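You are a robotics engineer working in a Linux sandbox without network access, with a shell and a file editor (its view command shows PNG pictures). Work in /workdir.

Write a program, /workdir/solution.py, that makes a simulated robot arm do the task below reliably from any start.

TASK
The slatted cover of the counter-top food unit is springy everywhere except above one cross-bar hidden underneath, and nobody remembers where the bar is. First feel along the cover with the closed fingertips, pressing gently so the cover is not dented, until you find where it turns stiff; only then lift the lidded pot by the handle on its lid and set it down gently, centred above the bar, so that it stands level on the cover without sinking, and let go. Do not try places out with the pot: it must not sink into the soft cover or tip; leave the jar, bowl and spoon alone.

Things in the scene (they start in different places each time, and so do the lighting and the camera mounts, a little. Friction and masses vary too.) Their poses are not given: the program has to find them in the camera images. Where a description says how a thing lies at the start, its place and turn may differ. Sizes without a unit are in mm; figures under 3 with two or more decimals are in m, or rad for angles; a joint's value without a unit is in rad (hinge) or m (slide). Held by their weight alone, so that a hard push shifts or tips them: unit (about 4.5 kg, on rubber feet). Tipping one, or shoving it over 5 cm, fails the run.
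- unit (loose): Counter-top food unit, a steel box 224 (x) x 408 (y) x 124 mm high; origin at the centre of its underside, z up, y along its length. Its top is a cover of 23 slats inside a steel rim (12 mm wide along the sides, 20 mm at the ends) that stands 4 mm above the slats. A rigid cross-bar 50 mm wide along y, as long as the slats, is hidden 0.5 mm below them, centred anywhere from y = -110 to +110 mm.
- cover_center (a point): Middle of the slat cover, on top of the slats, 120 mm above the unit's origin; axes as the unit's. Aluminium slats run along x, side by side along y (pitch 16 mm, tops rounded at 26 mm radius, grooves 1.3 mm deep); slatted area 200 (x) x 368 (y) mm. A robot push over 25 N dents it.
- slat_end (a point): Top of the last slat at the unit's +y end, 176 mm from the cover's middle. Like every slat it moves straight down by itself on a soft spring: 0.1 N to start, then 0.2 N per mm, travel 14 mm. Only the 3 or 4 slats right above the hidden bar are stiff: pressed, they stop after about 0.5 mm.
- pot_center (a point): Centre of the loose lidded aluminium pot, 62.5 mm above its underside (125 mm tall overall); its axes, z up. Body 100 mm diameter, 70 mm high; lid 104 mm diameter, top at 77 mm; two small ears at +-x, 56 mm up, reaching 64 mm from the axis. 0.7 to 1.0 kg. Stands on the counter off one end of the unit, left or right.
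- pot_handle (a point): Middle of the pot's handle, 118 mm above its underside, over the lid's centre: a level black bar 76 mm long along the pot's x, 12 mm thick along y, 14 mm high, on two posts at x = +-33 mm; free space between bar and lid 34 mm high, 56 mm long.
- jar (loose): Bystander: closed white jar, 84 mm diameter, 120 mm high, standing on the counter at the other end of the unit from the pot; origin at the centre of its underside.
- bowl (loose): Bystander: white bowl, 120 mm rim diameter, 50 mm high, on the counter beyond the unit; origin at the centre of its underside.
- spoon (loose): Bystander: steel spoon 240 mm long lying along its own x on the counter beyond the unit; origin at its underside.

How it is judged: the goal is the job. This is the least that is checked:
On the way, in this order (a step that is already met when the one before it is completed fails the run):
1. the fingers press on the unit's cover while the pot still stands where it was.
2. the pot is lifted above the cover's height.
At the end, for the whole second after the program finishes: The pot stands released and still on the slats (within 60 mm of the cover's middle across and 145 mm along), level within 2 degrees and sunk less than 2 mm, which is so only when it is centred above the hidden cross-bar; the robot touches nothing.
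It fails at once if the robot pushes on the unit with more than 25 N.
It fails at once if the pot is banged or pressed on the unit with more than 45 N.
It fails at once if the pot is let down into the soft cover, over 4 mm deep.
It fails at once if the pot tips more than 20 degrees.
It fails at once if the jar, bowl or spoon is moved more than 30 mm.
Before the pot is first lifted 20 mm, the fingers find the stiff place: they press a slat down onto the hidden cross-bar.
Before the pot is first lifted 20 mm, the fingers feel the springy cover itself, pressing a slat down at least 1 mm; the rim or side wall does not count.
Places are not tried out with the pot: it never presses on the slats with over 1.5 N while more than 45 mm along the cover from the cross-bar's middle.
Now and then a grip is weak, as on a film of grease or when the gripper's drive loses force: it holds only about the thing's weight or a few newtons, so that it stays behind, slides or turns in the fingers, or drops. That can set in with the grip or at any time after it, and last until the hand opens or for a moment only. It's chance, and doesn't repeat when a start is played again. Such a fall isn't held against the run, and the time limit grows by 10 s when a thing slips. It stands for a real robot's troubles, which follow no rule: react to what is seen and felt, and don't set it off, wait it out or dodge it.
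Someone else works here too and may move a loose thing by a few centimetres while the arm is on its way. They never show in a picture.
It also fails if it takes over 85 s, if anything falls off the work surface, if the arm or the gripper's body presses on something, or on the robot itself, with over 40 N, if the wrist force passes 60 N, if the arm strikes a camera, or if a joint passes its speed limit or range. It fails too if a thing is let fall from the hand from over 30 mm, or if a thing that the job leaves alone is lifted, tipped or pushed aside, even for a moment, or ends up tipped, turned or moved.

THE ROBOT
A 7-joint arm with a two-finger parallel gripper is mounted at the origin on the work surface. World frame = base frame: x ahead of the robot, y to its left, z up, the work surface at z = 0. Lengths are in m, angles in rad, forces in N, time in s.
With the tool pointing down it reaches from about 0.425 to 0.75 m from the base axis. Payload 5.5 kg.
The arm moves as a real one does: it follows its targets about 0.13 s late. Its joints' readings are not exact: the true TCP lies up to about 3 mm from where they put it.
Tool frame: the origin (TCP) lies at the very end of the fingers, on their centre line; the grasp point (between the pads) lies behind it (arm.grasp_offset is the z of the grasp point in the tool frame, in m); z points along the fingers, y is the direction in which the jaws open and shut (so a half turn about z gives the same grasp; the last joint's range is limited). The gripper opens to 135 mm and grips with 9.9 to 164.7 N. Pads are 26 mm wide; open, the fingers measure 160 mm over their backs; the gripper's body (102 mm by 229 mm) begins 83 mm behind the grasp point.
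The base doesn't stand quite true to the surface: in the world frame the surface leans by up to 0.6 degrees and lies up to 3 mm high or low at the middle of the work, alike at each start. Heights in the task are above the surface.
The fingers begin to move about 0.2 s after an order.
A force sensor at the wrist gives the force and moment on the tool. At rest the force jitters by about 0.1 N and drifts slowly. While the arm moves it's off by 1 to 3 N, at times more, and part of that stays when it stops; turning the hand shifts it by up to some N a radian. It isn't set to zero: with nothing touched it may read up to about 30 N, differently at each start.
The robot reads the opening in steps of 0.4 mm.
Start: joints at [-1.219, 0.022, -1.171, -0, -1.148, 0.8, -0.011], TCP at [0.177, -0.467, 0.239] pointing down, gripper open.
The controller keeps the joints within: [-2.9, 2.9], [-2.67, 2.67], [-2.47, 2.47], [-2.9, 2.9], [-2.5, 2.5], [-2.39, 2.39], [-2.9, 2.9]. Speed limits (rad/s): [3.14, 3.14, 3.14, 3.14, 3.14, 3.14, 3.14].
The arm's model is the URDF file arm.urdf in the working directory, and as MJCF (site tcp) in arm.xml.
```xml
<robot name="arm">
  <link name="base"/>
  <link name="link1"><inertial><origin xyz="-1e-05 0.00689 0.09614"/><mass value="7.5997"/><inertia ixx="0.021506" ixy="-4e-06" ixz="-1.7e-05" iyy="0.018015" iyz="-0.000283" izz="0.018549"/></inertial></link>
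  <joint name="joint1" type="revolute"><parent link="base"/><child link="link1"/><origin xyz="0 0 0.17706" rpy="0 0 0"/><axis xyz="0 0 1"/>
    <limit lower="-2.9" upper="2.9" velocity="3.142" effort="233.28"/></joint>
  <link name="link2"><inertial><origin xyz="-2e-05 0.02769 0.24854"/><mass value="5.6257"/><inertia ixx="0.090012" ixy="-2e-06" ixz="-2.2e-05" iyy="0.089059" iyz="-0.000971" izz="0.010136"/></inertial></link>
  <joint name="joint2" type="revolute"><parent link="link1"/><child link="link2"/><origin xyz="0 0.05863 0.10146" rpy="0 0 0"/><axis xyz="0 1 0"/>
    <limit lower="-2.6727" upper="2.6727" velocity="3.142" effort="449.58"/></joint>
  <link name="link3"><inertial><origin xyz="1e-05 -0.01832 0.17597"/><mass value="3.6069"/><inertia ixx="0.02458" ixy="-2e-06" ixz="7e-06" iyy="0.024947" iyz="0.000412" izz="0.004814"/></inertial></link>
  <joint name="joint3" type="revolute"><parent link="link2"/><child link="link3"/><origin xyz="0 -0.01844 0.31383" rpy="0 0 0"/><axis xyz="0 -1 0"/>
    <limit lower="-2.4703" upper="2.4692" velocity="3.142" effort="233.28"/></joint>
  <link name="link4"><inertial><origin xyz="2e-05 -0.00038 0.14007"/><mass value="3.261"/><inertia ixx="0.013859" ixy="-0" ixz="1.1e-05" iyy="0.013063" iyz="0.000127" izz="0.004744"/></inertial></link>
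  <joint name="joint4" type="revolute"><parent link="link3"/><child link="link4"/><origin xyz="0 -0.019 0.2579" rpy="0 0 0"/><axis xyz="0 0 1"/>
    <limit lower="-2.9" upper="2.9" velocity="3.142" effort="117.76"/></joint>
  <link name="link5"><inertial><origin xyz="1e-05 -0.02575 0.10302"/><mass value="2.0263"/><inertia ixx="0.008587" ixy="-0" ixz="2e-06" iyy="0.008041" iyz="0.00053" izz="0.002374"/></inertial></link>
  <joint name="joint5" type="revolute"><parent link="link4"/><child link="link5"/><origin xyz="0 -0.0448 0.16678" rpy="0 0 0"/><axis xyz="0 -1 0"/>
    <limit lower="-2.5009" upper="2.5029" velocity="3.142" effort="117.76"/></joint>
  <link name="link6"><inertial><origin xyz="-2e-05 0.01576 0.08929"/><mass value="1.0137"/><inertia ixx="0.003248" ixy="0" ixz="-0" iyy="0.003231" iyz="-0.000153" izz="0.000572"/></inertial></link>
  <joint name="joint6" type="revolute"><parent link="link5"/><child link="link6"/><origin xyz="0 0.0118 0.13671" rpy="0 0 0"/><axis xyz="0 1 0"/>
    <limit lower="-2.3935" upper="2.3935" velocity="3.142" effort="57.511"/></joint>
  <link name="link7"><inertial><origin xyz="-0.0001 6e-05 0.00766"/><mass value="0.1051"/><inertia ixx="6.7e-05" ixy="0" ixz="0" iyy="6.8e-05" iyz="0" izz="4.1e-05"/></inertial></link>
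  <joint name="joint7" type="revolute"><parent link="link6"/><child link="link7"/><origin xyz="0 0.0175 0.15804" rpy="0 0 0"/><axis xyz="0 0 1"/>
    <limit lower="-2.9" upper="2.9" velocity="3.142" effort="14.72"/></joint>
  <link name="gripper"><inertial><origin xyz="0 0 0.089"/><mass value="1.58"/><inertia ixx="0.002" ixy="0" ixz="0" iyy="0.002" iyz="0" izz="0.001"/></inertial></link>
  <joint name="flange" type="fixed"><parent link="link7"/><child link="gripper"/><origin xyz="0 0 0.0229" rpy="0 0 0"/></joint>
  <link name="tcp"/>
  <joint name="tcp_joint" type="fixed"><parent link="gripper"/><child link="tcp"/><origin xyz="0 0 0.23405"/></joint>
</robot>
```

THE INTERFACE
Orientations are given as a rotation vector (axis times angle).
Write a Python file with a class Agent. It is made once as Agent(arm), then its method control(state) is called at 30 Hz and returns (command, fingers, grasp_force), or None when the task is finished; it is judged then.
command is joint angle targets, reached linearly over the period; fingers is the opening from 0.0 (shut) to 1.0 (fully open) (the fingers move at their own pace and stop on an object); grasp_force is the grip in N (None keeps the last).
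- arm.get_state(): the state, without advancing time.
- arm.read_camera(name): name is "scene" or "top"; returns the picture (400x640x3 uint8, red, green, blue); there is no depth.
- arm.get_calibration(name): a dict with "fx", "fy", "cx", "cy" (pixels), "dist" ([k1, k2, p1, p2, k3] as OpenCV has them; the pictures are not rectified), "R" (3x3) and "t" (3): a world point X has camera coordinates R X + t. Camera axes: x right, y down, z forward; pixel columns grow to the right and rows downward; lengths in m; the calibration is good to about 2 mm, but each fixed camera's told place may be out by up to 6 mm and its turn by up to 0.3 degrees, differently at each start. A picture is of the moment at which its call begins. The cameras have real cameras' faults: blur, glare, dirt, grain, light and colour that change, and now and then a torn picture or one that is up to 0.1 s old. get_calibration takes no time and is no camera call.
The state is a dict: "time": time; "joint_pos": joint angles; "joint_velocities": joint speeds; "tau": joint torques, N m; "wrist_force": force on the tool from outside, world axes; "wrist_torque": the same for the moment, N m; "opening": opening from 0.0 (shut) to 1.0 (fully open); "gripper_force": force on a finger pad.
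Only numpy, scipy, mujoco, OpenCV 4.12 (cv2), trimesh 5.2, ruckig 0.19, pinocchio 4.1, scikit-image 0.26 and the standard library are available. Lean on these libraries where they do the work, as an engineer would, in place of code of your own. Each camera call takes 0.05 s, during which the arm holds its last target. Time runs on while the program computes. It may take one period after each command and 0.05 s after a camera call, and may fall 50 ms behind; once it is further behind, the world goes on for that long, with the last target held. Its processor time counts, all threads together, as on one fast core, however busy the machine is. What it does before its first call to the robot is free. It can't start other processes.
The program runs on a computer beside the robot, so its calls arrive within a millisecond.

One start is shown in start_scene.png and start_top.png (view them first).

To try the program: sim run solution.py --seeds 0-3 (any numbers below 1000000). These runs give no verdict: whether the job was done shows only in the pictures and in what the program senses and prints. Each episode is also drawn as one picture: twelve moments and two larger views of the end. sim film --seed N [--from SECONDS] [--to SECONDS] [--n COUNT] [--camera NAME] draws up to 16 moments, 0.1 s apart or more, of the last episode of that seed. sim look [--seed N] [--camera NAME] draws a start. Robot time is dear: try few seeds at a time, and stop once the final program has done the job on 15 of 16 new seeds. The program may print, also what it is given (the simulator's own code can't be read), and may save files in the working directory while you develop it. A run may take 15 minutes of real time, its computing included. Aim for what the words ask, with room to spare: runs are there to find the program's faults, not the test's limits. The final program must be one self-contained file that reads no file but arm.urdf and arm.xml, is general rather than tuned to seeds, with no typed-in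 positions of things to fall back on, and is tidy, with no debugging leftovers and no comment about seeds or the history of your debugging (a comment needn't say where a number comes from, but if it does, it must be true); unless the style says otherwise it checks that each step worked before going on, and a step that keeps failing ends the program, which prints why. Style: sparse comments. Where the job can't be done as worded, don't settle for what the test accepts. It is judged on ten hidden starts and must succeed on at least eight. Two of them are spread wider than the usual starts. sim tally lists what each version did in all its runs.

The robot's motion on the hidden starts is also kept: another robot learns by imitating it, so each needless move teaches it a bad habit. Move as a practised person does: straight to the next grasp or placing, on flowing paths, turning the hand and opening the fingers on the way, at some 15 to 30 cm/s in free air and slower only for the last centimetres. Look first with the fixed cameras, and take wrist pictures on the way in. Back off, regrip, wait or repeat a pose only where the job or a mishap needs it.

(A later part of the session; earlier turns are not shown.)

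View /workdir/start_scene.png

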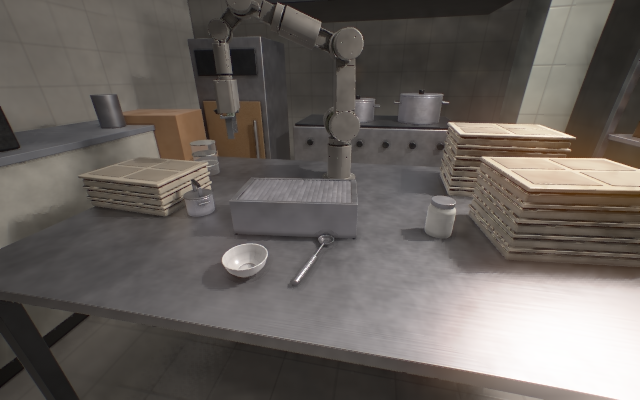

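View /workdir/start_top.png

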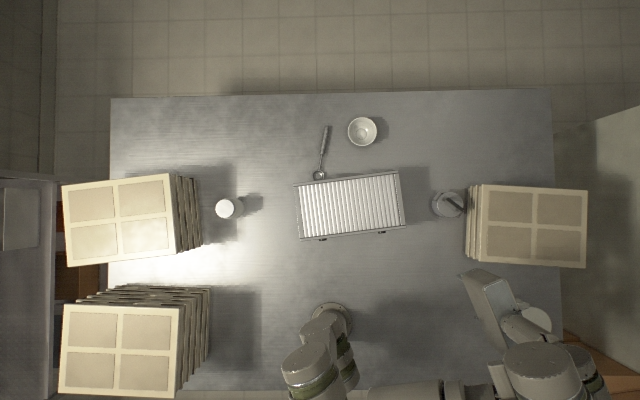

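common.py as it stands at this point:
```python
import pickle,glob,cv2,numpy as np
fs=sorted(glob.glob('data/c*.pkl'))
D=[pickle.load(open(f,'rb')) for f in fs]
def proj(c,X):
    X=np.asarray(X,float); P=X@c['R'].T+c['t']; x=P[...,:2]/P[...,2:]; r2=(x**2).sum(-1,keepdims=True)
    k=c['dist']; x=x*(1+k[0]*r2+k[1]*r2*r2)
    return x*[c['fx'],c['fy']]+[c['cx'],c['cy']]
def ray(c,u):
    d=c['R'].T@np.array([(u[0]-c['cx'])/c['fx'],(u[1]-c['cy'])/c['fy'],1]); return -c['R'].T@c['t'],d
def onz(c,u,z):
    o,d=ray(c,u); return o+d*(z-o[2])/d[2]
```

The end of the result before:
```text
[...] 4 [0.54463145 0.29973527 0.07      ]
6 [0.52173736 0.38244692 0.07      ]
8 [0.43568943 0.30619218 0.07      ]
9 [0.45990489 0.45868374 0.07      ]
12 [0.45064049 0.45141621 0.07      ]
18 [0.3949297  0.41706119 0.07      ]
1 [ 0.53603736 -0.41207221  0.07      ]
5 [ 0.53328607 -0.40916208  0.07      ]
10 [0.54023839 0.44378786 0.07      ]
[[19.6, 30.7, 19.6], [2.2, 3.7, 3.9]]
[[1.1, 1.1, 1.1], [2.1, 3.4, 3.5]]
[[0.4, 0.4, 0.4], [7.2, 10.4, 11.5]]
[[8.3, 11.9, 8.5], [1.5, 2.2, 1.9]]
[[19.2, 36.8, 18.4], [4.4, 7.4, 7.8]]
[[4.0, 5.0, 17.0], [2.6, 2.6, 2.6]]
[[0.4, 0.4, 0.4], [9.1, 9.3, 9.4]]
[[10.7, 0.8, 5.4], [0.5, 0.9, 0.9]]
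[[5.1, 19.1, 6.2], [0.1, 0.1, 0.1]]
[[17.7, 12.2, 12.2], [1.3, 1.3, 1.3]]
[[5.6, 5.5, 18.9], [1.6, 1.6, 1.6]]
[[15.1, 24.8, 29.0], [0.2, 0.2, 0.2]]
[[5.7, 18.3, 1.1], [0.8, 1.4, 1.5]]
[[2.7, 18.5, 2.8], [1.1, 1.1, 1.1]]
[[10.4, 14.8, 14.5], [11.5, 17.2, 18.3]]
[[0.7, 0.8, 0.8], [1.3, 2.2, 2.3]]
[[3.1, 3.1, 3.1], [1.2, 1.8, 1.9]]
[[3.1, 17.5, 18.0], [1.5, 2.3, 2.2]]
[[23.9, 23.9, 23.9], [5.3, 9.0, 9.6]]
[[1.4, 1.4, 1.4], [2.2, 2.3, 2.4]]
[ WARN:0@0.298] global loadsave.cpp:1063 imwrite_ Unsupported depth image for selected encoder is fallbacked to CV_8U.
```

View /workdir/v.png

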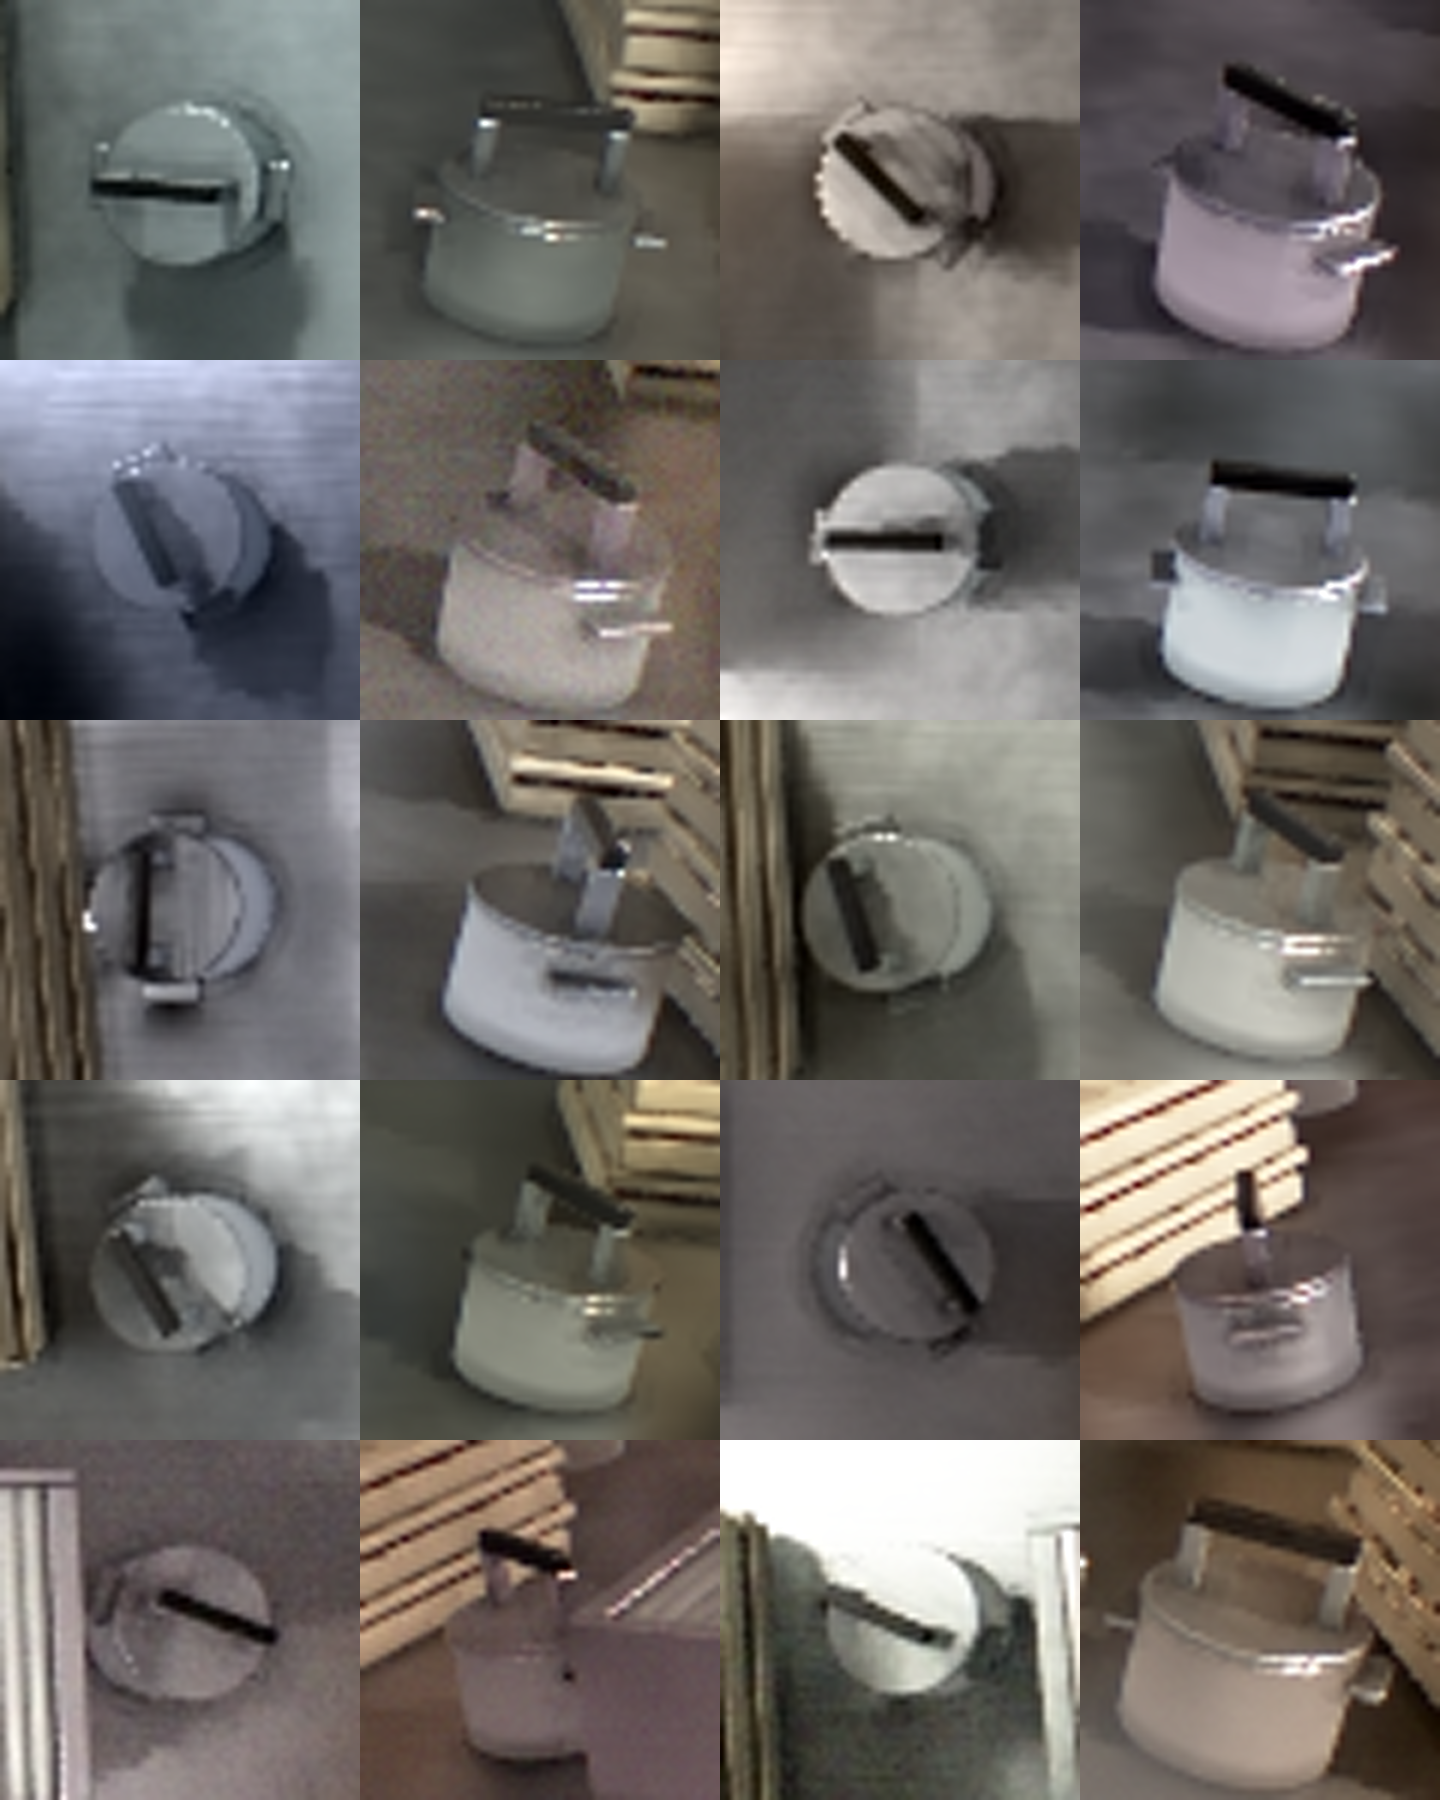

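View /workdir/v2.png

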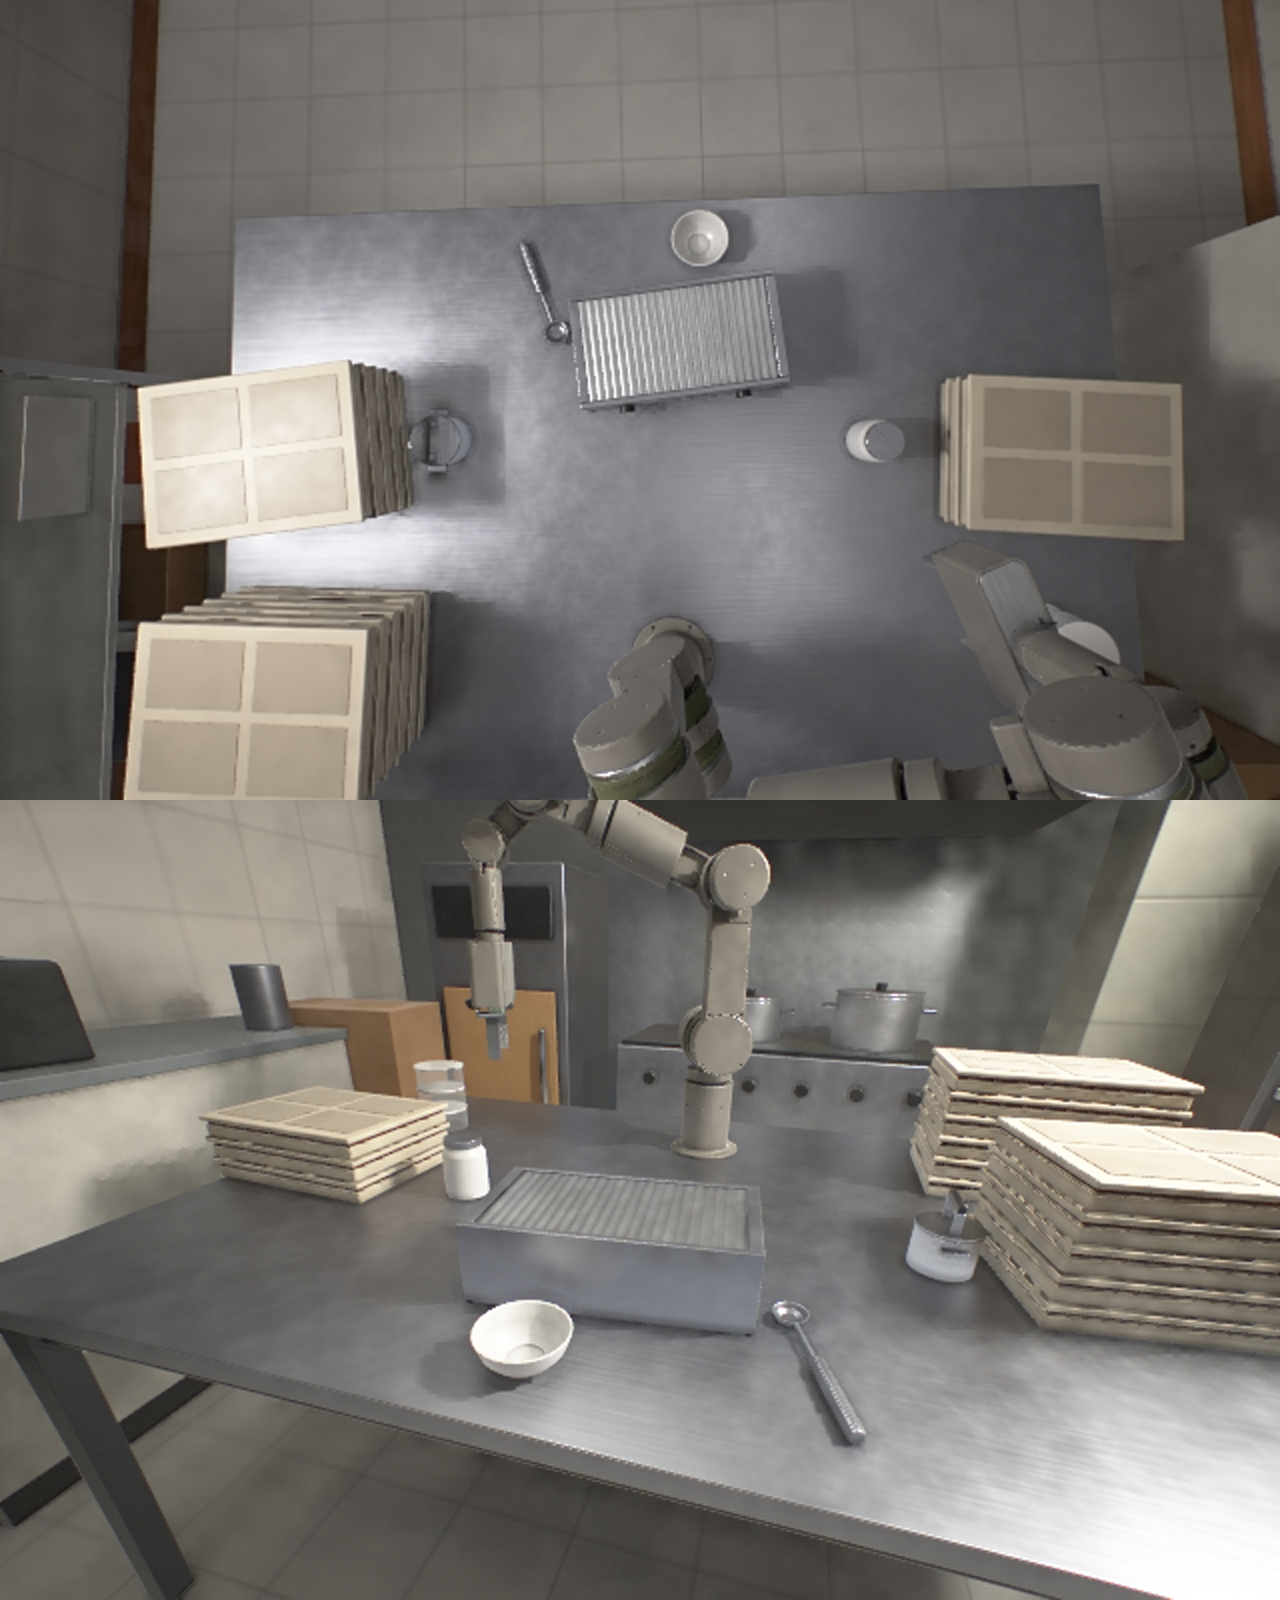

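```bash
cd /workdir; cat > v3.py <<'E'
from common import *
def tri(d,ut,us):
    A=[];b=[]
    for n,u in(('top',ut),('scene',us)):
        o,r=ray(d['cal'][n],u); r/=np.linalg.norm(r); M=np.eye(3)-np.outer(r,r); A.append(M); b.append(M@o)
    return np.linalg.lstsq(np.vstack(A),np.hstack(b),rcond=None)[0]
d=D[9]
f=lambda x,y:(x/2-.25,(y%800)/2-.25)
for a,b in[((350,361),(1097,1184)),((363,518),(1000,1119)),((970,375),(349,1133)),((968,529),(446,1102)),((369,630),(950,1078))]:
    print(tri(d,f(*a),f(*b)))
print(onz(d['cal']['top'],f(404,376),0),onz(d['cal']['top'],f(412,505),0))
E
python v3.py
```

```text
[0.60931472 0.56578368 0.21795854]
[0.3294814  0.53963904 0.22083967]
[ 0.55332786 -0.57029523  0.14193428]
[ 0.26933164 -0.55276825  0.13277537]
[0.14675863 0.50333057 0.25268845]
[0.60121921 0.56653531 0.        ] [0.32375487 0.54905051 0.        ]
```

```bash
cd /workdir; cat > vis.py <<'E'
import cv2
import numpy as np

cv2.setNumThreads(1)

COVER_Z, RIM_Z = 0.120, 0.124
PITCH = 0.016
HANDLE_Z = 0.118


def rot2(a):
    return np.array([[np.cos(a), -np.sin(a)], [np.sin(a), np.cos(a)]])


def wrap(a, period):
    return (a + period / 2) % period - period / 2


def grid(*axes):
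    return np.stack(np.meshgrid(*axes, indexing="ij"), -1).reshape(-1, len(axes))


def span(half, step):
    n = round(half / step)
    return step * np.arange(-n, n + 1)


def place(points, poses):
    """Object-frame points (n, 3) at planar poses (m, 3), in the world (m, n, 3)."""
    poses = np.asarray(poses, np.float32).reshape(-1, 3)
    x, y, z = np.asarray(points, np.float32).T
    c, s = np.cos(poses[:, 2:]), np.sin(poses[:, 2:])
    wx, wy = poses[:, :1] + c * x - s * y, poses[:, 1:2] + s * x + c * y
    return np.stack([wx, wy, np.broadcast_to(z, wx.shape)], -1)


class View:
    """A picture with its calibration, sampled at world points."""

    def __init__(self, picture, cal):
        self.cal = cal
        self.R, self.t = np.float32(cal["R"]), np.float32(cal["t"])
        self.eye = -self.R.T @ self.t
        self.picture = picture
        self.log = np.log(cv2.cvtColor(picture, cv2.COLOR_RGB2GRAY).astype(np.float32) + 12)
        soft = cv2.GaussianBlur(self.log, (0, 0), 0.6)
        gx, gy = (cv2.Sobel(soft, cv2.CV_32F, *d, scale=1 / 8) for d in ((1, 0), (0, 1)))
        size = cv2.magnitude(gx, gy)
        scale = size + cv2.blur(size, (21, 21)) + 0.004
        self.gradient = cv2.merge([gx / scale, gy / scale])

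    def project(self, points):
        points = np.asarray(points, np.float32)
        p = (points.reshape(-1, 3) @ self.R.T + self.t).T
        x, y, c = p[0] / p[2], p[1] / p[2], self.cal
        r2 = x * x + y * y
        k = 1 + r2 * (float(c["dist"][0]) + r2 * float(c["dist"][1]))
        uv = np.stack([x * k * c["fx"] + c["cx"], y * k * c["fy"] + c["cy"]], -1)
        return uv.astype(np.float32).reshape(*points.shape[:-1], 2)

    @staticmethod
    def sample(image, uv):
        return cv2.remap(image, uv, None, cv2.INTER_LINEAR, borderMode=cv2.BORDER_REPLICATE)

    def edge_score(self, outline, poses):
        """How well the picture's edges follow the outline (points, tangents) at each pose."""
        points, tangents = outline
        uv = self.project(place(points, poses))
        d = self.project(place(points + 0.004 * tangents, poses)) - uv
        g = self.sample(self.gradient, uv)
        across = np.abs(g[..., 0] * d[..., 1] - g[..., 1] * d[..., 0])
        along = np.abs(g[..., 0] * d[..., 0] + g[..., 1] * d[..., 1])
        return ((across - along) / (np.hypot(d[..., 0], d[..., 1]) + 1e-6)).mean(1)


def line(a, b, n):
    a, b = np.array(a, float), np.array(b, float)
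    return np.linspace(a, b, n + 2)[1:-1], np.tile((b - a) / np.linalg.norm(b - a), (n, 1))


def arc(radius, z, start, stop, n):
    a = np.linspace(start, stop, n, endpoint=False)
    return (np.c_[radius * np.cos(a), radius * np.sin(a), np.full(n, z)], np.c_[-np.sin(a), np.cos(a), 0 * a])


def join(parts):
    return tuple(np.vstack(p) for p in zip(*parts))


def rectangle(hx, hy, z, n):
    corners = [(hx, hy, z), (-hx, hy, z), (-hx, -hy, z), (hx, -hy, z)]
    return [line(corners[i - 1], corners[i], n) for i in range(4)]
E
cat > t1.py <<'E'
from common import *
from vis import *
import time
UT=join(rectangle(.112,.204,RIM_Z,14)+rectangle(.1,.184,.122,14))
US=join(rectangle(.112,.204,RIM_Z,14)+[line((.112,s*.204,0.004),(.112,s*.204,RIM_Z),10) for s in(-1,1)]+[line((.112,-.204,.004),(.112,.204,.004),14)])
def coarse(v):
    st=.003
    xs,ys=np.arange(.2,.95,st),np.arange(-.45,.45,st)
    P=np.stack(np.meshgrid(xs,ys,[COVER_Z],indexing='ij'),-1)[:,:,0]
    im=v.sample(v.log,v.project(P)); im=im-cv2.GaussianBlur(im,(0,0),2)
    im/=np.sqrt(cv2.GaussianBlur(im*im,(0,0),3))+.01
    F=np.abs(np.fft.rfft2(im,(512,512)))**2
    fx,fy=np.meshgrid(np.fft.fftfreq(512,st),np.fft.rfftfreq(512,st),indexing='ij')
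    F=cv2.GaussianBlur(F,(0,0),1)*(np.abs(np.hypot(fx,fy)*PITCH-1)<.04)
    i=np.unravel_index(F.argmax(),F.shape); yaw=np.arctan2(-fx[i],fy[i])
    w=im*np.exp(2j*np.pi*(fx[i]*P[...,0]+fy[i]*P[...,1]))
    amp=np.hypot(*(cv2.GaussianBlur(np.float32(a),(0,0),3) for a in(w.real,w.imag)))
    k=grid(span(.24,st),span(.24,st))@rot2(yaw); n=len(span(.24,st))
    K=((np.abs(k[:,0])<.1)&(np.abs(k[:,1])<.184)).reshape(n,n).astype(np.float32)
    S=cv2.filter2D(amp,-1,K/K.sum(),borderType=cv2.BORDER_CONSTANT)
    j=np.unravel_index(S.argmax(),S.shape)
    return np.array([*P[j][:2],yaw]),S.max()
def climb(f,p,stages):
    for r,s,ra,sa in stages:
        c=p+grid(span(r,s),span(r,s),span(ra,sa)); sc=f(c); p=c[sc.argmax()]
    return p,sc.max()
if __name__=='__main__':
  ims=[];U=[]
  for k,d in enumerate(D):
    t=time.time()
    v=View(d['img']['top'][0],d['cal']['top']); s=View(d['img']['scene'][0],d['cal']['scene'])
    p0,q=coarse(v);t1=time.time()
    p,a=climb(lambda c:v.edge_score(UT,c),p0,[(.012,.003,.02,.01),(.002,.001,.008,.004)]);t2=time.time()
    p2,b=climb(lambda c:s.edge_score(US,c),p,[(.024,.003,.0,.01),(.002,.001,.016,.004)])
    print(k,p0.round(3),round(q,2),((p-p0)*1000).round(),round(a,2),((p2-p)*1000).round(),round(b,2),round(t1-t,3),round(t2-t1,3))
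    U.append(p)
    r=[]
    for vv,o,pp in((v,UT,p),(s,US,p2)):
        uv=vv.project(place(o[0],pp))[0]; c=uv.mean(0).astype(int)
        im=cv2.resize(vv.picture[c[1]-45:c[1]+45,c[0]-85:c[0]+85,::-1],None,fx=3,fy=3,interpolation=cv2.INTER_CUBIC)
        for u in uv: cv2.circle(im,tuple(((u-c+[85,45]+.5)*3-.5).round().astype(int)),1,(0,0,255),-1)
        r.append(im)
    ims.append(np.hstack(r))
  np.save('U.npy',U)
  cv2.imwrite('v.png',np.vstack([np.hstack(ims[i:i+2]) for i in range(0,12,2)]))
E
python t1.py
```

View /workdir/v.png

```text
0 [ 0.431  0.06  -0.   ] 0.57 [ 2.  1. 16.] 0.35 [  5. -10.  -8.] 0.48 0.038 0.005
1 [0.563 0.081 0.01 ] 0.55 [-1. -5.  4.] 0.4 [7. 3. 4.] 0.48 0.027 0.004
2 [ 0.521 -0.003 -0.031] 0.46 [ 0. -3.  4.] 0.44 [ 0. -4.  8.] 0.4 0.021 0.005
3 [0.554 0.09  0.073] 0.59 [-2. -4. 12.] 0.34 [ -8.   0. -12.] 0.58 0.019 0.004
4 [ 0.455 -0.081  0.136] 0.47 [ -9.   0. -20.] 0.34 [ 8. -4.  4.] 0.5 0.02 0.004
5 [ 0.509 -0.129  0.031] 0.46 [-4.  2. 14.] 0.39 [ 4. -1. -8.] 0.52 0.018 0.004
6 [ 0.59  -0.033  0.01 ] 0.48 [-5. -4. 16.] 0.42 [-5. -8.  8.] 0.32 0.019 0.003
7 [ 0.413  0.12  -0.104] 0.57 [ -1. -14.  18.] 0.33 [ -7.   5. -12.] 0.51 0.022 0.004
8 [ 0.587 -0.12   0.071] 0.43 [ 2.  2. 20.] 0.37 [7. 8. 8.] 0.44 0.022 0.004
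9 [ 0.644 -0.024  0.095] 0.46 [ -1.  -3. -10.] 0.38 [ 9.  3. 16.] 0.46 0.02 0.004
10 [0.53  0.135 0.124] 0.54 [-2. -1. -4.] 0.31 [-18.  -7.   0.] 0.55 0.02 0.003
11 [ 0.458  0.123 -0.072] 0.55 [ 1. -8. 16.] 0.38 [-7. -2. -8.] 0.61 0.019 0.003
12 [ 0.512 -0.015 -0.155] 0.42 [-2.  1. 28.] 0.37 [10. -4. -4.] 0.44 0.018 0.004
13 [0.605 0.108 0.145] 0.6 [ 0. -8. -4.] 0.31 [-16.  -2. -12.] 0.49 0.02 0.004
14 [ 0.485 -0.081  0.124] 0.54 [ -4.   1. -12.] 0.31 [24. -5. -4.] 0.24 0.018 0.004
15 [0.461 0.09  0.135] 0.55 [ 2.  0. -6.] 0.35 [-3. -2.  4.] 0.56 0.02 0.004
16 [ 0.572 -0.048 -0.031] 0.55 [ -3.  -5. -16.] 0.34 [14. 19. 12.] 0.33 0.016 0.003
17 [0.446 0.045 0.01 ] 0.55 [ 0. -5.  8.] 0.43 [ 14.  -3. -12.] 0.57 0.017 0.004
18 [ 0.596 -0.132  0.102] 0.49 [-7.  4. 28.] 0.34 [21.  3.  4.] 0.4 0.017 0.003
19 [ 0.434  0.132 -0.   ] 0.59 [-1. -5.  0.] 0.41 [-13.  -2. -12.] 0.53 0.018 0.004
```

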